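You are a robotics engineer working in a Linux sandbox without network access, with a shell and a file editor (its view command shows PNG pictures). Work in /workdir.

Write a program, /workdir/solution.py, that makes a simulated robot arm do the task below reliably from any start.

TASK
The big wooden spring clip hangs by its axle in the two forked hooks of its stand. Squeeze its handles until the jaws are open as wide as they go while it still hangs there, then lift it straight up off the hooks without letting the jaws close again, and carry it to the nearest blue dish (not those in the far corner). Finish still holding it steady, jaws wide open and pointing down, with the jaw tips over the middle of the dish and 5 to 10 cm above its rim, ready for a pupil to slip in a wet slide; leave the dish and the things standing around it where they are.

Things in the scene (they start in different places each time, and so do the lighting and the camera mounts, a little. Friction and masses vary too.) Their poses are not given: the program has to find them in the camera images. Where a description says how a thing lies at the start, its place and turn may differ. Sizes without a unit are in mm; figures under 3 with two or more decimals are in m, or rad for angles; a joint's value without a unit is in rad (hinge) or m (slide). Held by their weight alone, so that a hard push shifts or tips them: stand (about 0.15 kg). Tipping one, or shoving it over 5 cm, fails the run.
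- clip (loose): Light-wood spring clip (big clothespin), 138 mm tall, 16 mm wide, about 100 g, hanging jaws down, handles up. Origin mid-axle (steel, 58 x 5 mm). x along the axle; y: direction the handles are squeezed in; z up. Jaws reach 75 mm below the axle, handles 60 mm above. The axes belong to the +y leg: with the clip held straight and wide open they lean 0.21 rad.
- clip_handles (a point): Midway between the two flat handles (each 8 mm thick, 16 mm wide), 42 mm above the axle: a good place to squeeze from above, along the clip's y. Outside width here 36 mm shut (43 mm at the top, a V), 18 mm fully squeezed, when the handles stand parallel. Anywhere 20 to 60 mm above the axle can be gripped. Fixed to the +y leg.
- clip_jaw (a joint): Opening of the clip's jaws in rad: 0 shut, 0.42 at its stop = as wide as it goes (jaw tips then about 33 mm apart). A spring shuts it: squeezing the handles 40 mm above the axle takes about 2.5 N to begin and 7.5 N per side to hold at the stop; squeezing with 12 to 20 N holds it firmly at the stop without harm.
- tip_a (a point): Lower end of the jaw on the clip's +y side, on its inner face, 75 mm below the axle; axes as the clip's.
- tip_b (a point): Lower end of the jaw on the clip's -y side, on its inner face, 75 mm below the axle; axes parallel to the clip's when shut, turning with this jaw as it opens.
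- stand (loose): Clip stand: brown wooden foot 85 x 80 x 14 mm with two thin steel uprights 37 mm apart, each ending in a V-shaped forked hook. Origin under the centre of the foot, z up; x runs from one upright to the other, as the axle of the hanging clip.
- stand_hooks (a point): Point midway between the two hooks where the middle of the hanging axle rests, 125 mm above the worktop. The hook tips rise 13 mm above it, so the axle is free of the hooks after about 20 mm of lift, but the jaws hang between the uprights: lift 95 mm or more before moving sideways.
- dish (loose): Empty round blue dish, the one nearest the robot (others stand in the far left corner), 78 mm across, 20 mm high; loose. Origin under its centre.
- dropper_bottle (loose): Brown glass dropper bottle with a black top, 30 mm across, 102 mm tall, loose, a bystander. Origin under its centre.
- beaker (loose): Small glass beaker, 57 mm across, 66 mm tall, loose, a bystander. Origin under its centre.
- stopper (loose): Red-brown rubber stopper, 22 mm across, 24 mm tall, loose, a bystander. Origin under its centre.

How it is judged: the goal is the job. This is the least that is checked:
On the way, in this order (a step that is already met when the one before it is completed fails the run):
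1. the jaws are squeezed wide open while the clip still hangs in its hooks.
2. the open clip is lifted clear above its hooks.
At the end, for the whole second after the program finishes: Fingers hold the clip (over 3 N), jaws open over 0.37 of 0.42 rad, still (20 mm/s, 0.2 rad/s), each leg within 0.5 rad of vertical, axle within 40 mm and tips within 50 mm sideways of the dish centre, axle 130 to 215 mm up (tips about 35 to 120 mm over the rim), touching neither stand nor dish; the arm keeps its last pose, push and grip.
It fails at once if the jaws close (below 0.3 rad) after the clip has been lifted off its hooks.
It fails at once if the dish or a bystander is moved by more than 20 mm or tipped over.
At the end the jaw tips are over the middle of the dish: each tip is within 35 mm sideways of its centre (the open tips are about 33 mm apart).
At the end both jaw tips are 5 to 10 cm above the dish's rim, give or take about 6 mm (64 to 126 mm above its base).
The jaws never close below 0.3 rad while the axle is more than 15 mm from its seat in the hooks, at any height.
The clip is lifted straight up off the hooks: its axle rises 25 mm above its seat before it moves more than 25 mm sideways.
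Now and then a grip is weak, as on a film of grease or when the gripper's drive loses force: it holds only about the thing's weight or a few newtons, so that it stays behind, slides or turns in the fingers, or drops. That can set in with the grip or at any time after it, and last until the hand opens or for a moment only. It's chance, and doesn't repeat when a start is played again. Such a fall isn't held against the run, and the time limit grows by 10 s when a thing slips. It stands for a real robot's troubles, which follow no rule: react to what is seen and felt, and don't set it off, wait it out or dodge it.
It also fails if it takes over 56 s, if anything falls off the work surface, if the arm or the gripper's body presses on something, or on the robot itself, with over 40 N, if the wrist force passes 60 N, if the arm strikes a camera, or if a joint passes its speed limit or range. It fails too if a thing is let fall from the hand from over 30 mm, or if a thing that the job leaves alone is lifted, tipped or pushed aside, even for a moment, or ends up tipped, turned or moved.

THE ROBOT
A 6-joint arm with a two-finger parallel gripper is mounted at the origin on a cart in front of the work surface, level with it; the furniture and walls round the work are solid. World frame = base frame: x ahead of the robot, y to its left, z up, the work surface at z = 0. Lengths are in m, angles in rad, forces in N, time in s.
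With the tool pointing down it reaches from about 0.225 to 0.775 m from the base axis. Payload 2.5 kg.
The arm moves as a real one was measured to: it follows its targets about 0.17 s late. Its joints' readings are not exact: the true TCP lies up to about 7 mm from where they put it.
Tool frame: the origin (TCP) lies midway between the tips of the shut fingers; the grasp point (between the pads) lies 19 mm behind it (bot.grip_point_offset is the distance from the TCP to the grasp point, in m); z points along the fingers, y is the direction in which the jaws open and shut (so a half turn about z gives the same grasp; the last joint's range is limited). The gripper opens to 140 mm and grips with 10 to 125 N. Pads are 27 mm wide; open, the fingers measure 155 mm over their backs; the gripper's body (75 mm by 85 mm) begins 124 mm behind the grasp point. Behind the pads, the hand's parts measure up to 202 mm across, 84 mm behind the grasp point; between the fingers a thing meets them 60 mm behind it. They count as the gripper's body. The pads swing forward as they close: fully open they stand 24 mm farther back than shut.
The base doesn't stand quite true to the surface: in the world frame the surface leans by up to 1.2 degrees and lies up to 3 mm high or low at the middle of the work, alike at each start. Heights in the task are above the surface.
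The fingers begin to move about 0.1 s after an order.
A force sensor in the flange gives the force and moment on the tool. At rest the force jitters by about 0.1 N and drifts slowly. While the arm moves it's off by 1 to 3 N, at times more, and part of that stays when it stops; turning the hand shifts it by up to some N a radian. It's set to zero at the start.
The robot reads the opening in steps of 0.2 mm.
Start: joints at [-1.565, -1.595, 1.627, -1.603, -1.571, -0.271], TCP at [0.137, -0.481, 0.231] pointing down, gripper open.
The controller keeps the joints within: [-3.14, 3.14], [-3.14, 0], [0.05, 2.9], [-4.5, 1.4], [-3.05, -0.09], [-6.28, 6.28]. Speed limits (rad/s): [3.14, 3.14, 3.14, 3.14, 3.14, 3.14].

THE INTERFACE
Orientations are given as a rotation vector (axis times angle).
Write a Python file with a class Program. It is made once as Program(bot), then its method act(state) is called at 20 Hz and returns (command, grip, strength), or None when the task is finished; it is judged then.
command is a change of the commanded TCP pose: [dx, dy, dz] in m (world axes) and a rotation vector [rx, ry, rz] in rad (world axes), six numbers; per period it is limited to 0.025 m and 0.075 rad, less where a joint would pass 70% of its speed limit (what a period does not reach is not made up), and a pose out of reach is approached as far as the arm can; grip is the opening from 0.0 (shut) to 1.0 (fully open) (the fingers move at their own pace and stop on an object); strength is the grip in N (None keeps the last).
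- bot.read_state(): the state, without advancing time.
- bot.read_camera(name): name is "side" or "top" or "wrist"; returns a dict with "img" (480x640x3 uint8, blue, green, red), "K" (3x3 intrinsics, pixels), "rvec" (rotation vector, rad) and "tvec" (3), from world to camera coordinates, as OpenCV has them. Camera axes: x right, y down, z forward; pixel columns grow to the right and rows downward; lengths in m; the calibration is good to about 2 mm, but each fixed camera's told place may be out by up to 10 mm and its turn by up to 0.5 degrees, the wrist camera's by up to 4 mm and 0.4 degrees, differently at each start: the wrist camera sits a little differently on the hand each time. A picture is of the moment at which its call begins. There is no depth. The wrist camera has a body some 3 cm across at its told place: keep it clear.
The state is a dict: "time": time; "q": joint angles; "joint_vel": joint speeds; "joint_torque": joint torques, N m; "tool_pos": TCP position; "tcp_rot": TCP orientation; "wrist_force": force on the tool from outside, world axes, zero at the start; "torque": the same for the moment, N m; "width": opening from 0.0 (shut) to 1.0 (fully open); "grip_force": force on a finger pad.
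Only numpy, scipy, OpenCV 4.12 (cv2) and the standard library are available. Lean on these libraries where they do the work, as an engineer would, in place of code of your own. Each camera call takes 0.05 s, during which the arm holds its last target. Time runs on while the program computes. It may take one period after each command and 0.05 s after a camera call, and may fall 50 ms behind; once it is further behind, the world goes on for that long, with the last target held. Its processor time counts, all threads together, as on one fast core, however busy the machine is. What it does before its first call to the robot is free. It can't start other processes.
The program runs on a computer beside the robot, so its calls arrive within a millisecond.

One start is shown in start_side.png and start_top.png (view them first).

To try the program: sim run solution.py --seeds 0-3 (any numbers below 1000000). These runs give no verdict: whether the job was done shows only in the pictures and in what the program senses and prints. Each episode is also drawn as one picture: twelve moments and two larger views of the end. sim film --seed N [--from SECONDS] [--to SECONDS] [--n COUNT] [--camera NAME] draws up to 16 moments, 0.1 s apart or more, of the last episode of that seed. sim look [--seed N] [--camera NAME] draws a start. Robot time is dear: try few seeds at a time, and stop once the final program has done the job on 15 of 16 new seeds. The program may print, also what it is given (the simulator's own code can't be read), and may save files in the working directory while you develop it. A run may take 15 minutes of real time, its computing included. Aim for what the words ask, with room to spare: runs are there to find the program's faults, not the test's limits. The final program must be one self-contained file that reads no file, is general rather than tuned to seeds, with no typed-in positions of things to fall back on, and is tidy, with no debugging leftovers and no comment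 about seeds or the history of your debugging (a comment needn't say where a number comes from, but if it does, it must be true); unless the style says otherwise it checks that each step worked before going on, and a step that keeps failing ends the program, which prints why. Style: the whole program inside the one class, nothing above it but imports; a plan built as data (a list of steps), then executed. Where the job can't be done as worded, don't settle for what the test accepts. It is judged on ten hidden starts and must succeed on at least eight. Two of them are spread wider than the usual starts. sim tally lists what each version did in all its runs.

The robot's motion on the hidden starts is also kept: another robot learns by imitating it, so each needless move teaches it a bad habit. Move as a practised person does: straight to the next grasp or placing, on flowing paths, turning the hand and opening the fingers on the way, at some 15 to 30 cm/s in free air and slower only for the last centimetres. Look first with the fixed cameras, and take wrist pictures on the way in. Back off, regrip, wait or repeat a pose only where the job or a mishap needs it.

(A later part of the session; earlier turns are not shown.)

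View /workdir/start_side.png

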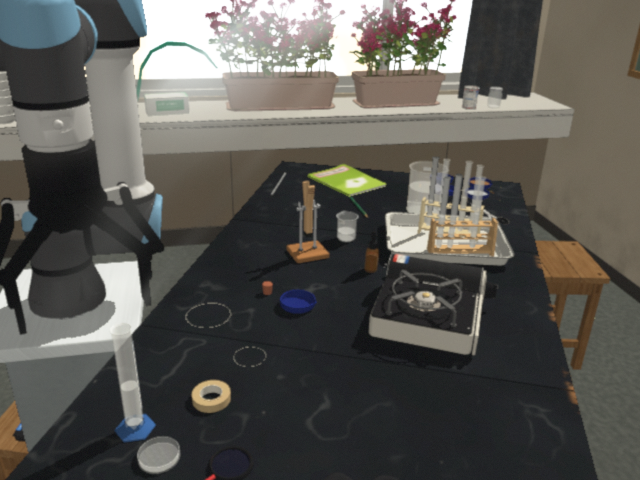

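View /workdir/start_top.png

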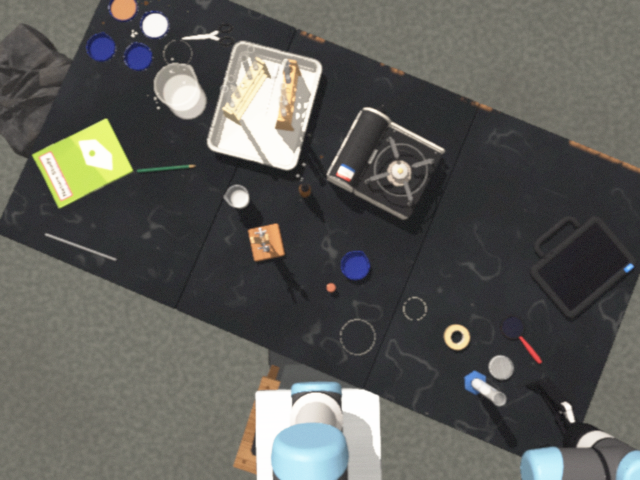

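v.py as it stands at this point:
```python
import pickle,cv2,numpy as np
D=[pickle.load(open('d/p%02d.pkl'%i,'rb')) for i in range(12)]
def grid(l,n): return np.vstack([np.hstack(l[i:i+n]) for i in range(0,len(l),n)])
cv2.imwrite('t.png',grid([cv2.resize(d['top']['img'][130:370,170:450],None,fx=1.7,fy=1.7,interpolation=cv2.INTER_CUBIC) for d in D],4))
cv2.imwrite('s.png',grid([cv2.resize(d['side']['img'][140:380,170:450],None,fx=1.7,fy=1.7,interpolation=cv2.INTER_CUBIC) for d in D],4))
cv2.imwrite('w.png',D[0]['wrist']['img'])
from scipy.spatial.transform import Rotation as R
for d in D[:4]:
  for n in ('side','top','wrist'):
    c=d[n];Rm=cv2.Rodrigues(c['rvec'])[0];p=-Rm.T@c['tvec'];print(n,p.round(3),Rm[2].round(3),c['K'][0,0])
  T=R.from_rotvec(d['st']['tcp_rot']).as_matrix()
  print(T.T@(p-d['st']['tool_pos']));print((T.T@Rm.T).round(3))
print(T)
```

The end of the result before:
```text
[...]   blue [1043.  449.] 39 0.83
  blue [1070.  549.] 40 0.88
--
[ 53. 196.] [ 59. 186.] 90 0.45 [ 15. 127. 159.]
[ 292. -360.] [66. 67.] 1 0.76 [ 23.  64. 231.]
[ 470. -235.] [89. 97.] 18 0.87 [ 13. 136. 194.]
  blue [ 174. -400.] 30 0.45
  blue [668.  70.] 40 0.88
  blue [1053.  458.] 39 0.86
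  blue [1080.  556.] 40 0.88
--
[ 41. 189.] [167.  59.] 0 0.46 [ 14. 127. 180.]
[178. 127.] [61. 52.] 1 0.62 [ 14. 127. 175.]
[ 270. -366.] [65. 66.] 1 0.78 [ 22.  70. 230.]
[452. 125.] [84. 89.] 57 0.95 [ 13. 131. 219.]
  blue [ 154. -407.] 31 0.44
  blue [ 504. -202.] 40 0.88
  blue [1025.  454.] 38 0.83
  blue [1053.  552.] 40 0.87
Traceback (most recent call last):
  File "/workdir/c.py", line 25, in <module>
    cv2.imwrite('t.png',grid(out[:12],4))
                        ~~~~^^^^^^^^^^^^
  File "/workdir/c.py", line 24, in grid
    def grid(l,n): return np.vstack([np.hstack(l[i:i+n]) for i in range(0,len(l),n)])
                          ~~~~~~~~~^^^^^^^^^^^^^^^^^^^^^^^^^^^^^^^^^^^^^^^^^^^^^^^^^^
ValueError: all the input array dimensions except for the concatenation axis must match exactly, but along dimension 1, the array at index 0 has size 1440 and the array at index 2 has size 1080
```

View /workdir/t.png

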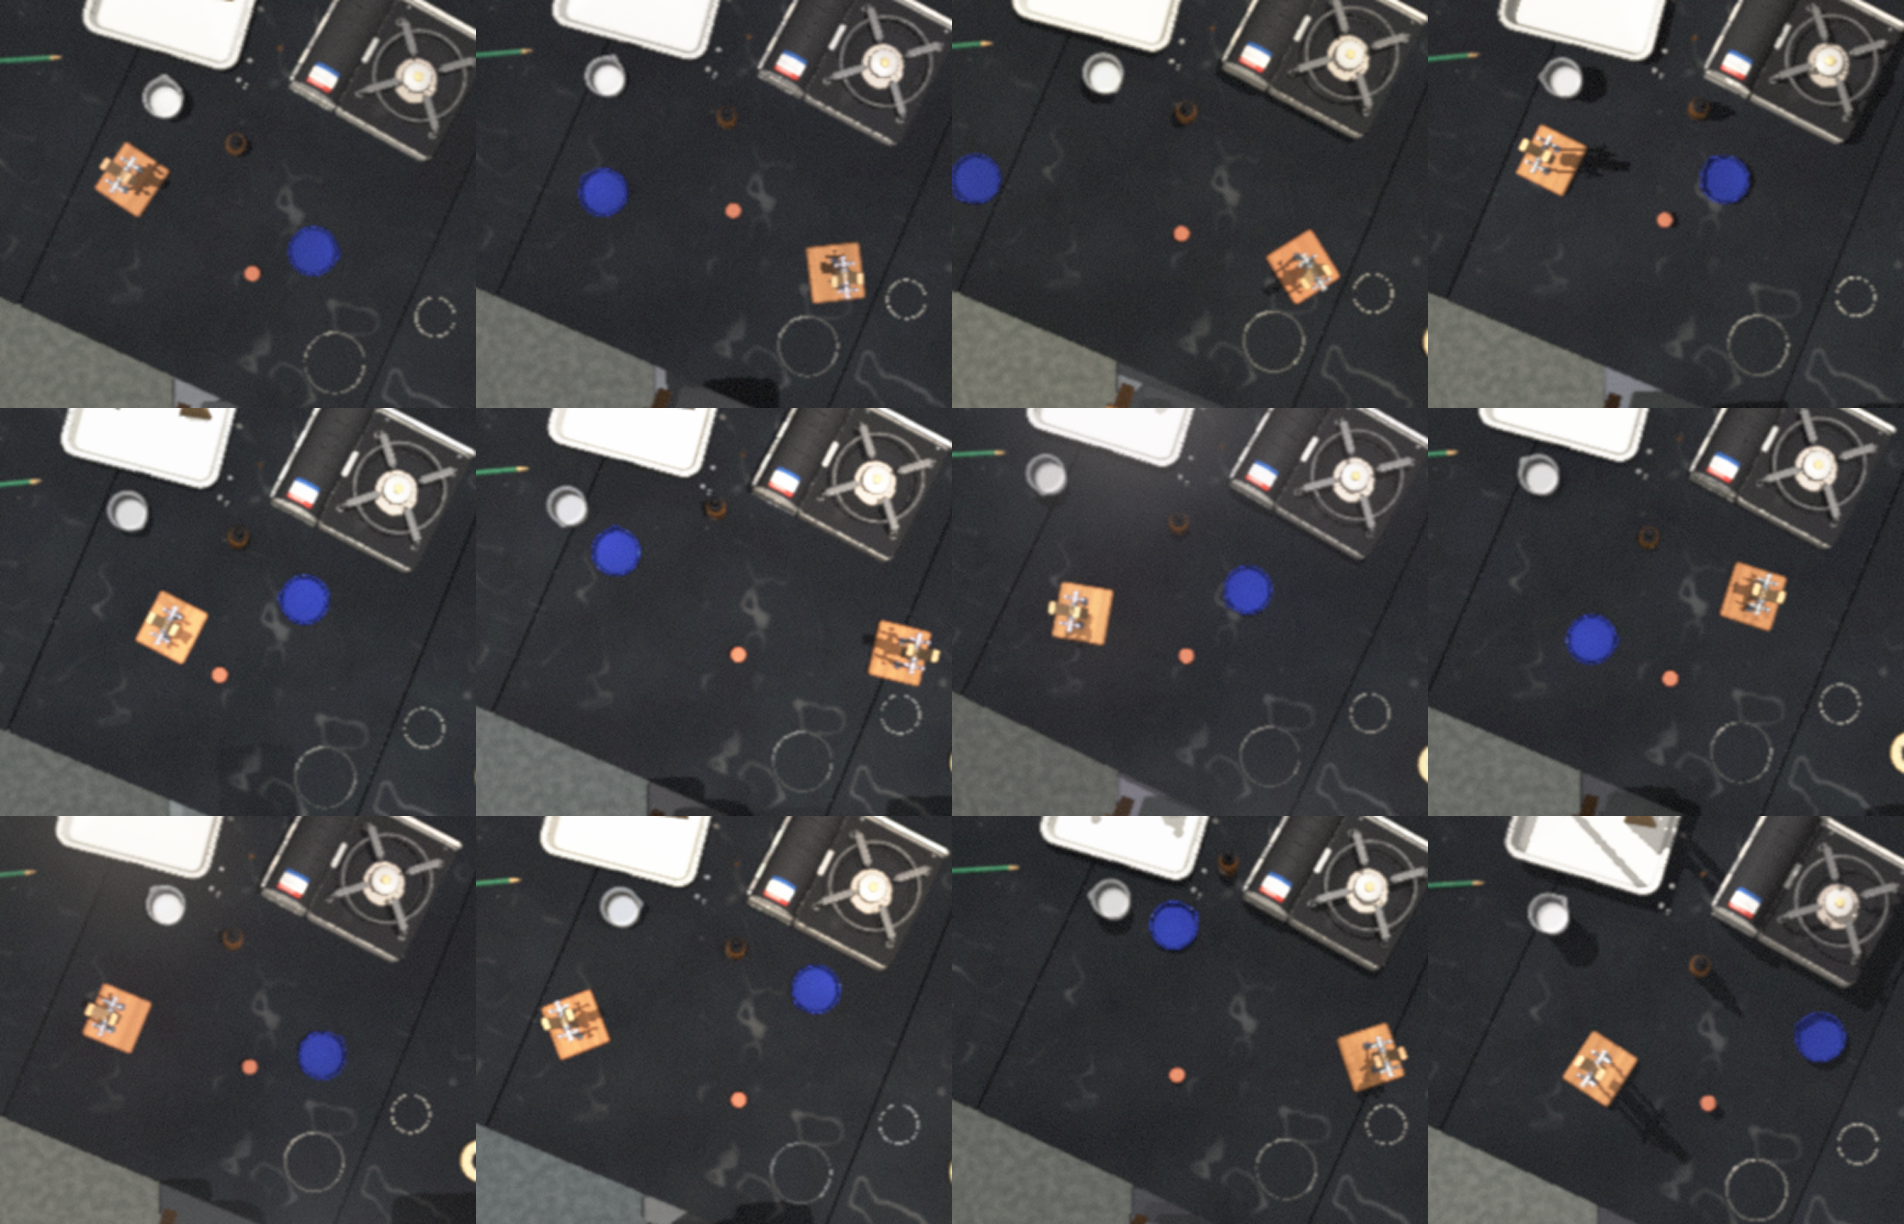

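```bash
cd /workdir; cat > c.py <<'E'
import pickle,cv2,numpy as np,time
from scipy.optimize import least_squares
D=[pickle.load(open('d/p%02d.pkl'%i,'rb')) for i in range(12)]
def proj(c,P): return cv2.projectPoints(np.array(P,float).reshape(-1,3),c['rvec'],c['tvec'],c['K'],None)[0].reshape(-1,2)
def back(c,px,z):
    R=cv2.Rodrigues(c['rvec'])[0];o=-R.T@c['tvec'];d=np.c_[px,np.ones(len(px))]@np.linalg.inv(c['K']).T@R
    return o+d*((z-o[2])/d[:,2:])
out=[]
for d in D:
    c=d['top'];h=cv2.cvtColor(c['img'],cv2.COLOR_BGR2HSV)
    m=cv2.inRange(h,(4,80,60),(24,255,255));m=cv2.morphologyEx(m,cv2.MORPH_CLOSE,np.ones((5,5)))
    for k in cv2.findContours(m,0,1)[0]:
        if cv2.contourArea(k)<300: continue
        P=back(c,k[:,0],.014)[:,:2];r=cv2.minAreaRect(P.astype('f4'))
        if np.hypot(*r[0])>.85 or not .07<min(r[1])<max(r[1])<.12: continue
        def f(p):
            q=(P-p[:2])@np.array([[np.cos(p[2]),-np.sin(p[2])],[np.sin(p[2]),np.cos(p[2])]])
            return (abs(q)-p[3:]).max(1)
        t=time.time();p=least_squares(f,[*r[0],np.radians(r[2]),.042,.042],loss='cauchy',f_scale=.0015,x_scale=[1,1,20,1,1]).x
        sc=[];g=c['img'].astype(float);steel=np.clip(g[...,0]-np.maximum(g[...,2]-g[...,0],0),0,None).astype('f4')
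        for a in (p[2],p[2]+np.pi/2):
            u,v=np.meshgrid(np.r_[-.028:-.013:6j,.013:.028:6j],np.linspace(-.008,.008,7));u=u.ravel();v=v.ravel()
            px=proj(c,np.c_[p[0]+u*np.cos(a)-v*np.sin(a),p[1]+u*np.sin(a)+v*np.cos(a),u*0+.127]).astype('f4')
            sc.append(cv2.remap(steel,px[None,:,0],px[None,:,1],1).mean())
        print(p[:2].round(3),np.degrees(p[2]).round(1),(p[3:]*2000).round(1),np.round(sc),time.time()-t)
c=D[0]['wrist'];print(back(c,np.array([[283,268.]]),0))
for z in (.15,.17,.19,.21):print(back(c,np.array([[255,357.]]),z))
E
python3 c.py
```

```text
[0.566 0.199] 56.1 [82.8 86.8] [ 18. 109.] 0.04610872268676758
[ 0.399 -0.16 ] 5.7 [86.1 82.2] [110.  34.] 0.035791635513305664
[ 0.393 -0.14 ] 31.0 [86.2 82.5] [99. 14.] 0.018111467361450195
[0.587 0.203] 62.4 [82.4 87.2] [21. 88.] 0.030246496200561523
[0.511 0.118] 60.4 [82.3 86.4] [ 38. 124.] 0.027379512786865234
[ 0.448 -0.257] 74.9 [82.2 86.1] [ 27. 107.] 0.014976024627685547
[0.499 0.178] 81.4 [83.1 86.3] [ 20. 117.] 0.011602401733398438
[ 0.525 -0.131] 71.0 [83.  86.5] [ 28. 104.] 0.01114964485168457
[0.515 0.192] 65.8 [83.1 86.7] [ 22. 111.] 0.010658979415893555
[0.52  0.223] 20.4 [86.5 83.4] [134.  22.] 0.011716842651367188
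[ 0.469 -0.23 ] 18.6 [87.  83.9] [103.  20.] 0.015247344970703125
[0.452 0.125] 57.6 [82.5 87. ] [ 33. 125.] 0.008490324020385742
[[ 0.16337919 -0.40777301  0.        ]]
[[ 0.16260371 -0.38253104  0.15      ]]
[[ 0.16199091 -0.39337101  0.17      ]]
[[ 0.16137811 -0.40421099  0.19      ]]
[[ 0.16076531 -0.41505096  0.21      ]]
```

```bash
cd /workdir; cat > probe2.py <<'E'
import numpy as np, pickle, os, cv2
from scipy.optimize import least_squares
from scipy.spatial.transform import Rotation as R
def back(c,px,z):
    R=cv2.Rodrigues(c['rvec'])[0];o=-R.T@c['tvec'];d=np.c_[px,np.ones(len(px))]@np.linalg.inv(c['K']).T@R
    return o+d*((z-o[2])/d[:,2:])
class Program:
    def __init__(s,bot):
        s.bot=bot;s.g=s.run();s.log=[];s.pics=[]
    def act(s,st):
        s.st=st;return next(s.g,None)
    def run(s):
        c=s.bot.read_camera('top');h=cv2.cvtColor(c['img'],cv2.COLOR_BGR2HSV)
        m=cv2.inRange(h,(4,80,60),(24,255,255));m=cv2.morphologyEx(m,cv2.MORPH_CLOSE,np.ones((5,5)))
        for k in cv2.findContours(m,0,1)[0]:
            if cv2.contourArea(k)<300: continue
            P=back(c,k[:,0],.014)[:,:2];r=cv2.minAreaRect(P.astype('f4'))
            if np.hypot(*r[0])>.85 or not .07<min(r[1])<max(r[1])<.12: continue
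            xy=np.array(r[0]);yaw=np.radians((r[2]+45)%90-45)
        p0=s.st['tool_pos'].copy();T=R.from_rotvec(s.st['tcp_rot']).as_matrix();y0=np.arctan2(T[1,0],T[0,0])
        B=np.array([p0,p0+[.03,.03,.12],[*xy,.42],[*xy,.22]]);cur=p0.copy();cy=y0;N=80
        for i in range(1,N+12):
            u=min(i/N,1);u=u*u*(3-2*u);p=(1-u)**3*B[0]+3*u*(1-u)**2*B[1]+3*u*u*(1-u)*B[2]+u**3*B[3]
            w=min(u/.75,1);y=y0+(yaw-y0)*w*w*(3-2*w)
            if i==1 or (i>40 and i%5==0): s.pics.append((s.bot.read_state(),s.bot.read_camera('wrist')))
            s.log.append((s.st,p))
            yield np.r_[p-cur,0,0,y-cy],1-.45*w,18
            cur=p;cy=y
        pickle.dump((c,s.pics,s.log),open('d/a_%d.pkl'%(xy[0]*1000),'wb'))
E
sim run probe2.py --seeds 0-2; ls d; cat > v.py <<'E'
import pickle,cv2,numpy as np,glob
def grid(l,n): return np.vstack([np.hstack(l[i:i+n]) for i in range(0,len(l),n)])
L=[]
for f in sorted(glob.glob('d/a_*')):
    c,p,l=pickle.load(open(f,'rb'));L+=[p[i][1]['img'] for i in (3,5,10)]
cv2.imwrite('w.png',grid(L,3))
for s,p in l[::2]:print(round(s['time'],2),s['tool_pos'].round(3),p.round(3),s['joint_vel'].round(2)[:3],s['wrist_force'].round(1),round(s['width'],3))
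E
python3 v.py
```

View /workdir/w.png

```text
seed 0: ran (6.45 s)
  peaks (forces smoothed over 0.04 s; joint_speed as a share of its limit): {'wrist_N': 2.25, 'joint_speed': 0.38}
seed 1: ran (6.45 s)
  peaks (forces smoothed over 0.04 s; joint_speed as a share of its limit): {'wrist_N': 1.22, 'joint_speed': 0.29}
seed 2: ran (6.45 s)
  peaks (forces smoothed over 0.04 s; joint_speed as a share of its limit): {'wrist_N': 2.3, 'joint_speed': 0.38}
seed 0 drawn, picture: /workdir/pics/film_15_0.png
seed 1 drawn, picture: /workdir/pics/film_15_1.png
seed 2 drawn, picture: /workdir/pics/film_15_2.png
3 run
a_392.pkl
a_568.pkl
a_590.pkl
p00.pkl
p01.pkl
p02.pkl
p03.pkl
p04.pkl
p05.pkl
p06.pkl
p07.pkl
p08.pkl
p09.pkl
p10.pkl
p11.pkl
0.0 [ 0.137 -0.481  0.231] [ 0.137 -0.481  0.231] [-0. -0.  0.] [0. 0. 0.] 1.0
0.2 [ 0.137 -0.481  0.231] [ 0.137 -0.481  0.233] [ 0. -0. -0.] [-0.2 -0.2 -0.4] 1.0
0.3 [ 0.137 -0.481  0.232] [ 0.138 -0.48   0.235] [ 0.   -0.   -0.02] [ 0.  -0.2 -0.3] 0.999
0.4 [ 0.137 -0.48   0.233] [ 0.139 -0.478  0.239] [ 0.01 -0.01 -0.04] [ 0.1 -0.3 -0.3] 0.995
0.5 [ 0.138 -0.48   0.236] [ 0.141 -0.476  0.244] [ 0.02 -0.02 -0.05] [-0.3 -0.3 -0.5] 0.991
0.6 [ 0.139 -0.478  0.239] [ 0.144 -0.471  0.249] [ 0.04 -0.04 -0.07] [-0.1 -0.3 -0.8] 0.983
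0.7 [ 0.141 -0.475  0.244] [ 0.149 -0.466  0.256] [ 0.06 -0.06 -0.07] [ 0.3  0.  -0.3] 0.975
0.8 [ 0.145 -0.471  0.249] [ 0.154 -0.458  0.263] [ 0.08 -0.09 -0.07] [-0.6 -0.4  0.2] 0.964
0.9 [ 0.149 -0.465  0.256] [ 0.162 -0.447  0.271] [ 0.11 -0.12 -0.06] [-0.3 -0.7 -0. ] 0.951
1.0 [ 0.155 -0.457  0.263] [ 0.171 -0.434  0.279] [ 0.15 -0.15 -0.05] [-0.5 -0.2  0.3] 0.938
1.1 [ 0.162 -0.447  0.27 ] [ 0.182 -0.417  0.287] [ 0.2  -0.19 -0.03] [-0.2 -0.8 -0.1] 0.922
1.2 [ 0.171 -0.433  0.278] [ 0.196 -0.397  0.295] [ 0.26 -0.23 -0.01] [-1.1 -0.5 -0.4] 0.906
1.3 [ 0.183 -0.417  0.287] [ 0.211 -0.375  0.304] [ 0.33 -0.26  0.01] [-0.4 -1.4 -0.4] 0.889
1.4 [ 0.196 -0.398  0.295] [ 0.228 -0.349  0.312] [ 0.41 -0.28  0.02] [ 0.2 -1.2 -1. ] 0.871
1.5 [ 0.211 -0.375  0.303] [ 0.247 -0.32   0.319] [ 0.51 -0.28  0.02] [ 0.3 -1.1 -0.9] 0.851
1.6 [ 0.229 -0.349  0.311] [ 0.268 -0.288  0.326] [ 0.62 -0.27  0.01] [-0.   0.3 -0.4] 0.832
1.7 [ 0.248 -0.321  0.319] [ 0.29  -0.254  0.332] [ 0.74 -0.24 -0.01] [-0.  -0.7 -0.4] 0.811
1.8 [ 0.269 -0.29   0.326] [ 0.314 -0.219  0.338] [ 0.87 -0.18 -0.04] [-0.4 -0.1 -0.1] 0.789
1.9 [ 0.291 -0.256  0.332] [ 0.338 -0.182  0.342] [ 1.   -0.1  -0.08] [-0.5 -0.3  1.4] 0.767
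2.0 [ 0.314 -0.221  0.337] [ 0.362 -0.144  0.345] [ 1.11 -0.   -0.12] [-1.2  1.  -0.5] 0.745
2.1 [ 0.338 -0.185  0.341] [ 0.387 -0.106  0.346] [ 1.17  0.11 -0.17] [ 0.5  0.3 -0.4] 0.723
2.2 [ 0.363 -0.148  0.344] [ 0.411 -0.069  0.346] [ 1.2   0.22 -0.22] [-0.2  1.2 -0.6] 0.7
2.3 [ 0.387 -0.11   0.346] [ 0.435 -0.032  0.345] [ 1.17  0.32 -0.27] [1.  0.6 0.1] 0.678
2.45 [ 0.417 -0.062  0.346] [0.458 0.003 0.343] [ 0.8   0.31 -0.24] [-0.7  0.1 -0. ] 0.655
2.55 [ 0.437 -0.033  0.345] [0.479 0.036 0.339] [ 0.88  0.42 -0.31] [-0.9  0.   0.7] 0.634
2.7 [0.466 0.013 0.341] [0.499 0.066 0.333] [ 0.61  0.36 -0.26] [ 0.4  1.5 -0.1] 0.601
2.8 [0.481 0.037 0.338] [0.516 0.094 0.326] [ 0.61  0.42 -0.3 ] [-1.   0.4 -0.8] 0.59
2.9 [0.499 0.064 0.333] [0.532 0.118 0.318] [ 0.6   0.48 -0.33] [-0.8  1.6 -0.2] 0.569
3.05 [0.52  0.098 0.325] [0.546 0.139 0.31 ] [ 0.38  0.34 -0.23] [-0.2 -0.1  0.6] 0.55
3.15 [0.532 0.117 0.318] [0.557 0.157 0.3  ] [ 0.39  0.39 -0.23] [0.7 0.5 0.9] 0.55
3.3 [0.55  0.145 0.306] [0.567 0.172 0.29 ] [ 0.24  0.27 -0.14] [ 0.8  1.1 -0.3] 0.55
3.4 [0.558 0.158 0.299] [0.574 0.184 0.279] [ 0.22  0.26 -0.1 ] [-0.2  0.8  0.5] 0.55
3.5 [0.566 0.171 0.29 ] [0.58  0.193 0.269] [ 0.2   0.25 -0.05] [0.1 1.  0.5] 0.55
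3.65 [0.575 0.185 0.277] [0.584 0.199 0.258] [0.12 0.14 0.01] [-0.   0.4  0.1] 0.55
3.75 [0.58  0.192 0.268] [0.587 0.203 0.249] [0.1  0.13 0.07] [-0.4  1.2  1. ] 0.55
3.9 [0.585 0.2   0.255] [0.589 0.206 0.24 ] [0.06 0.08 0.08] [ 0.1  1.3 -0.2] 0.55
4.0 [0.587 0.203 0.248] [0.59  0.208 0.233] [0.04 0.05 0.12] [0.5 1.4 0.5] 0.55
4.1 [0.589 0.206 0.241] [0.59  0.208 0.227] [0.03 0.04 0.14] [0.3 0.6 0. ] 0.55
4.25 [0.59  0.208 0.231] [0.59  0.208 0.222] [0.01 0.01 0.1 ] [0.2 1.1 0. ] 0.55
4.35 [0.59  0.208 0.227] [0.59  0.209 0.22 ] [0.01 0.01 0.1 ] [0.1 1.1 0. ] 0.55
4.5 [0.59  0.208 0.222] [0.59  0.209 0.22 ] [0.   0.   0.05] [-0.   1.7  0.2] 0.55
4.6 [0.59  0.208 0.221] [0.59  0.209 0.22 ] [-0.    0.    0.02] [0.2 1.1 0.3] 0.55
4.7 [0.59  0.208 0.22 ] [0.59  0.209 0.22 ] [-0.    0.    0.01] [0.  0.9 0.5] 0.55
4.85 [0.59  0.209 0.22 ] [0.59  0.209 0.22 ] [0. 0. 0.] [0.5 1.  0.1] 0.55
4.95 [0.59  0.209 0.22 ] [0.59  0.209 0.22 ] [ 0. -0.  0.] [0.1 1.3 0.3] 0.55
5.1 [0.59  0.209 0.22 ] [0.59  0.209 0.22 ] [-0. -0. -0.] [0.4 1.  0.4] 0.55
```

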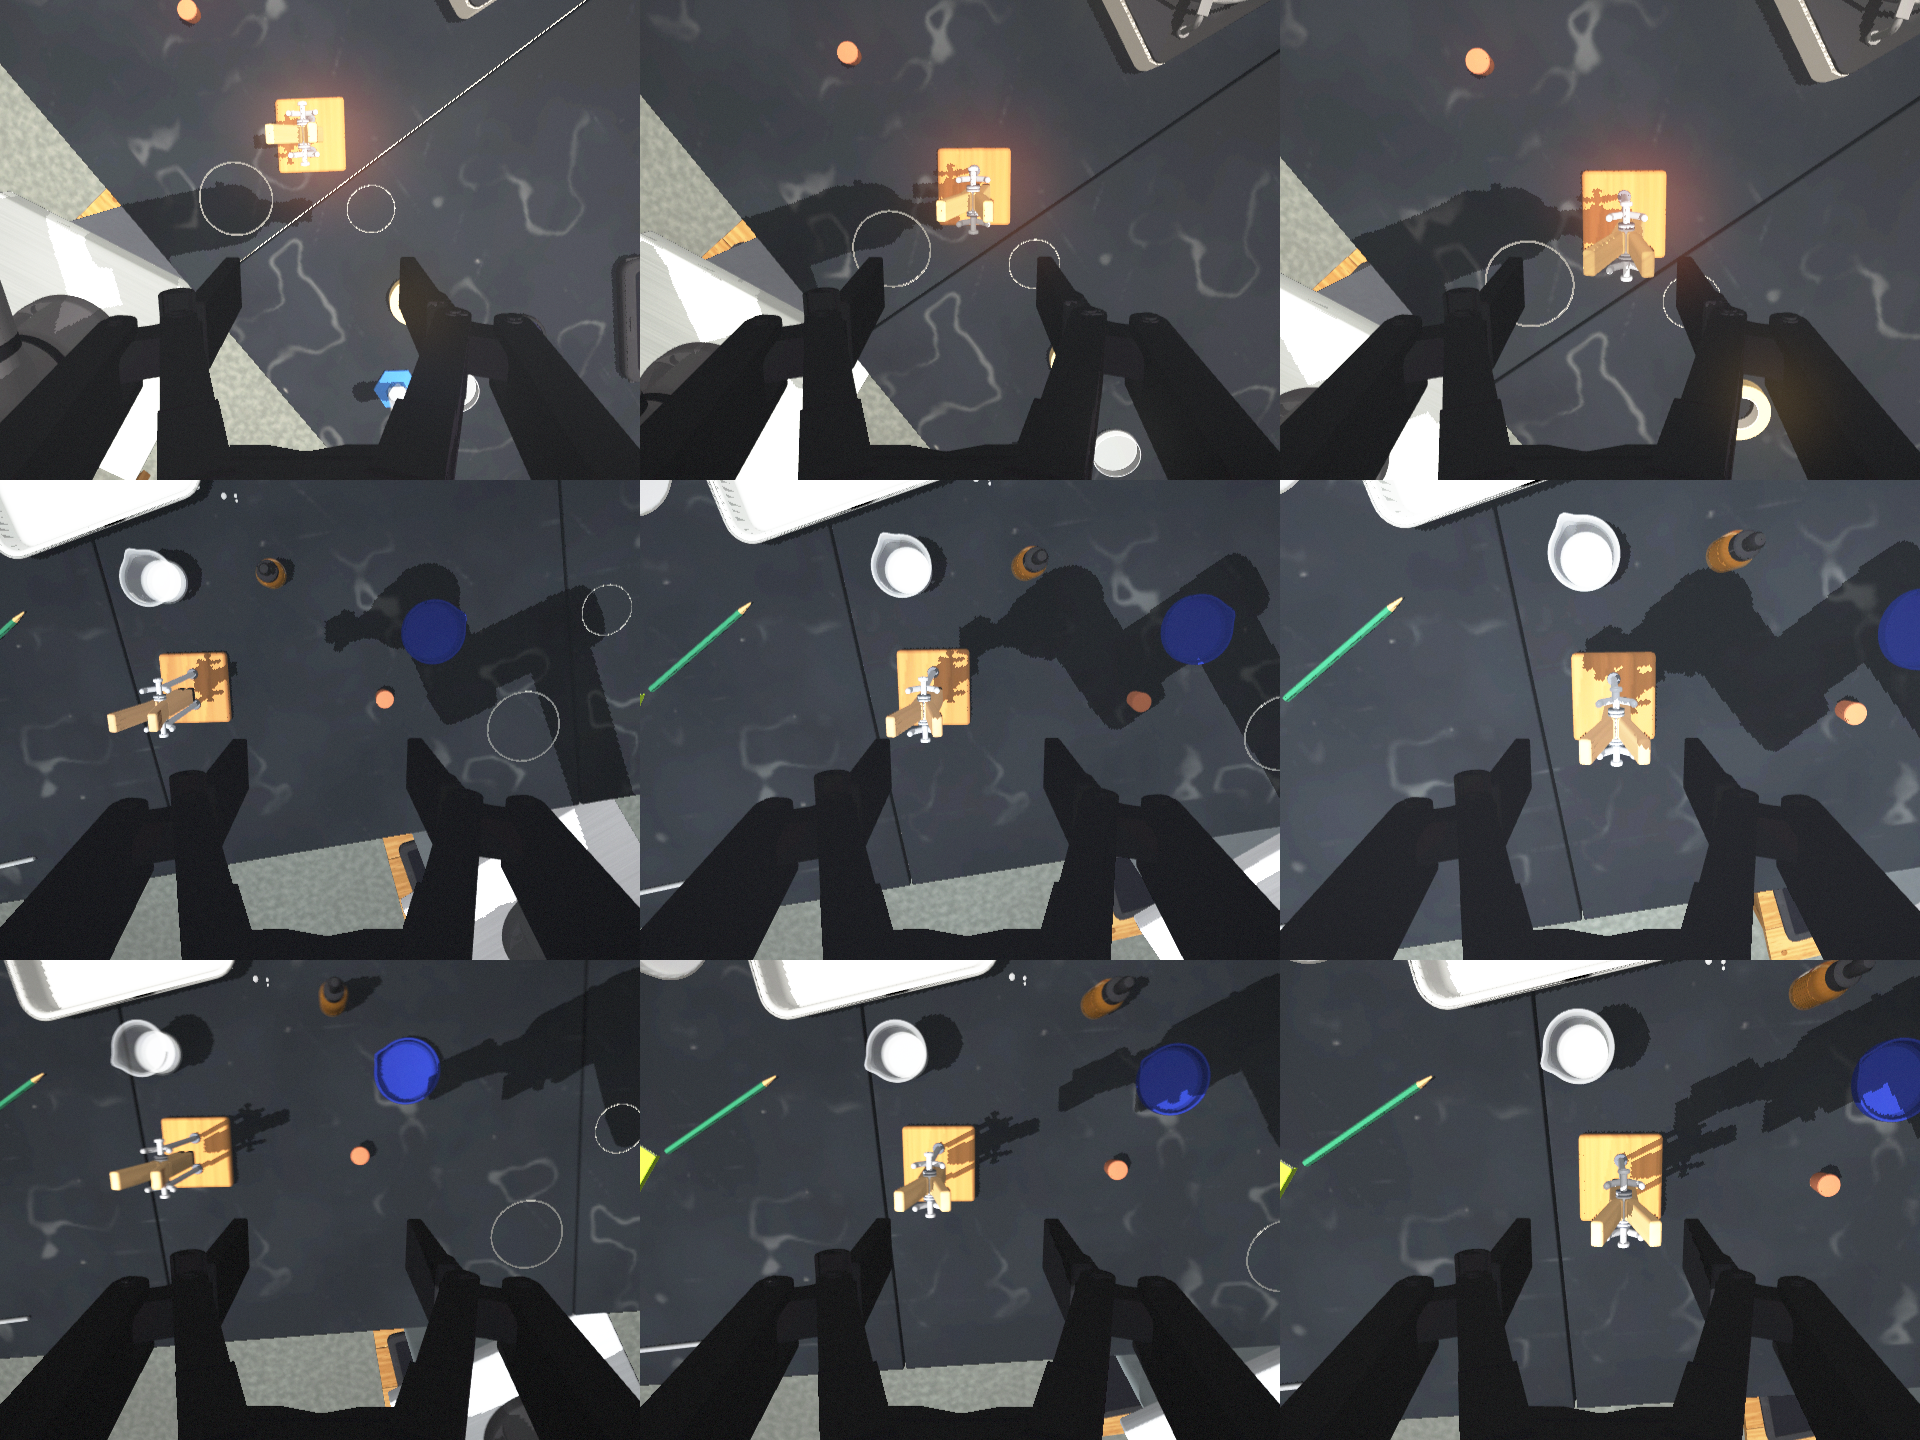

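```bash
cd /workdir; cat > v.py <<'E'
import pickle,cv2,numpy as np,glob
def grid(l,n): return np.vstack([np.hstack(l[i:i+n]) for i in range(0,len(l),n)])
L=[];M=[]
for f in sorted(glob.glob('d/a_*')):
    c,p,l=pickle.load(open(f,'rb'));im=p[10][1]['img']
    L+=[cv2.resize(im[160:310,270:400],None,fx=5,fy=5,interpolation=0)]
    g=(255*(im/255.)**.5).astype('u1')
    M+=[cv2.resize(g[230:380,200:460],None,fx=2.5,fy=2.5,interpolation=0)]
    print(im[275,235],im[275,255],im[240,235], im[300,200],im[470,330])
cv2.imwrite('w.png',np.vstack([np.hstack(L),np.hstack(M)]))
cv2.imwrite('s.png',grid([(255*(pickle.load(open('d/p%02d.pkl'%i,'rb'))['wrist']['img']/255.)**.7).astype('u1')[200:] for i in range(12)],3))
E
python3 v.py
```

View /workdir/w.png

View /workdir/s.png

```text
[34 34 34] [91 83 80] [55 48 48] [38 39 37] [33 29 30]
[44 37 36] [98 87 80] [96 85 80] [48 44 45] [42 35 34]
[26 30 28] [75 67 63] [79 73 67] [37 32 34] [25 21 22]
```

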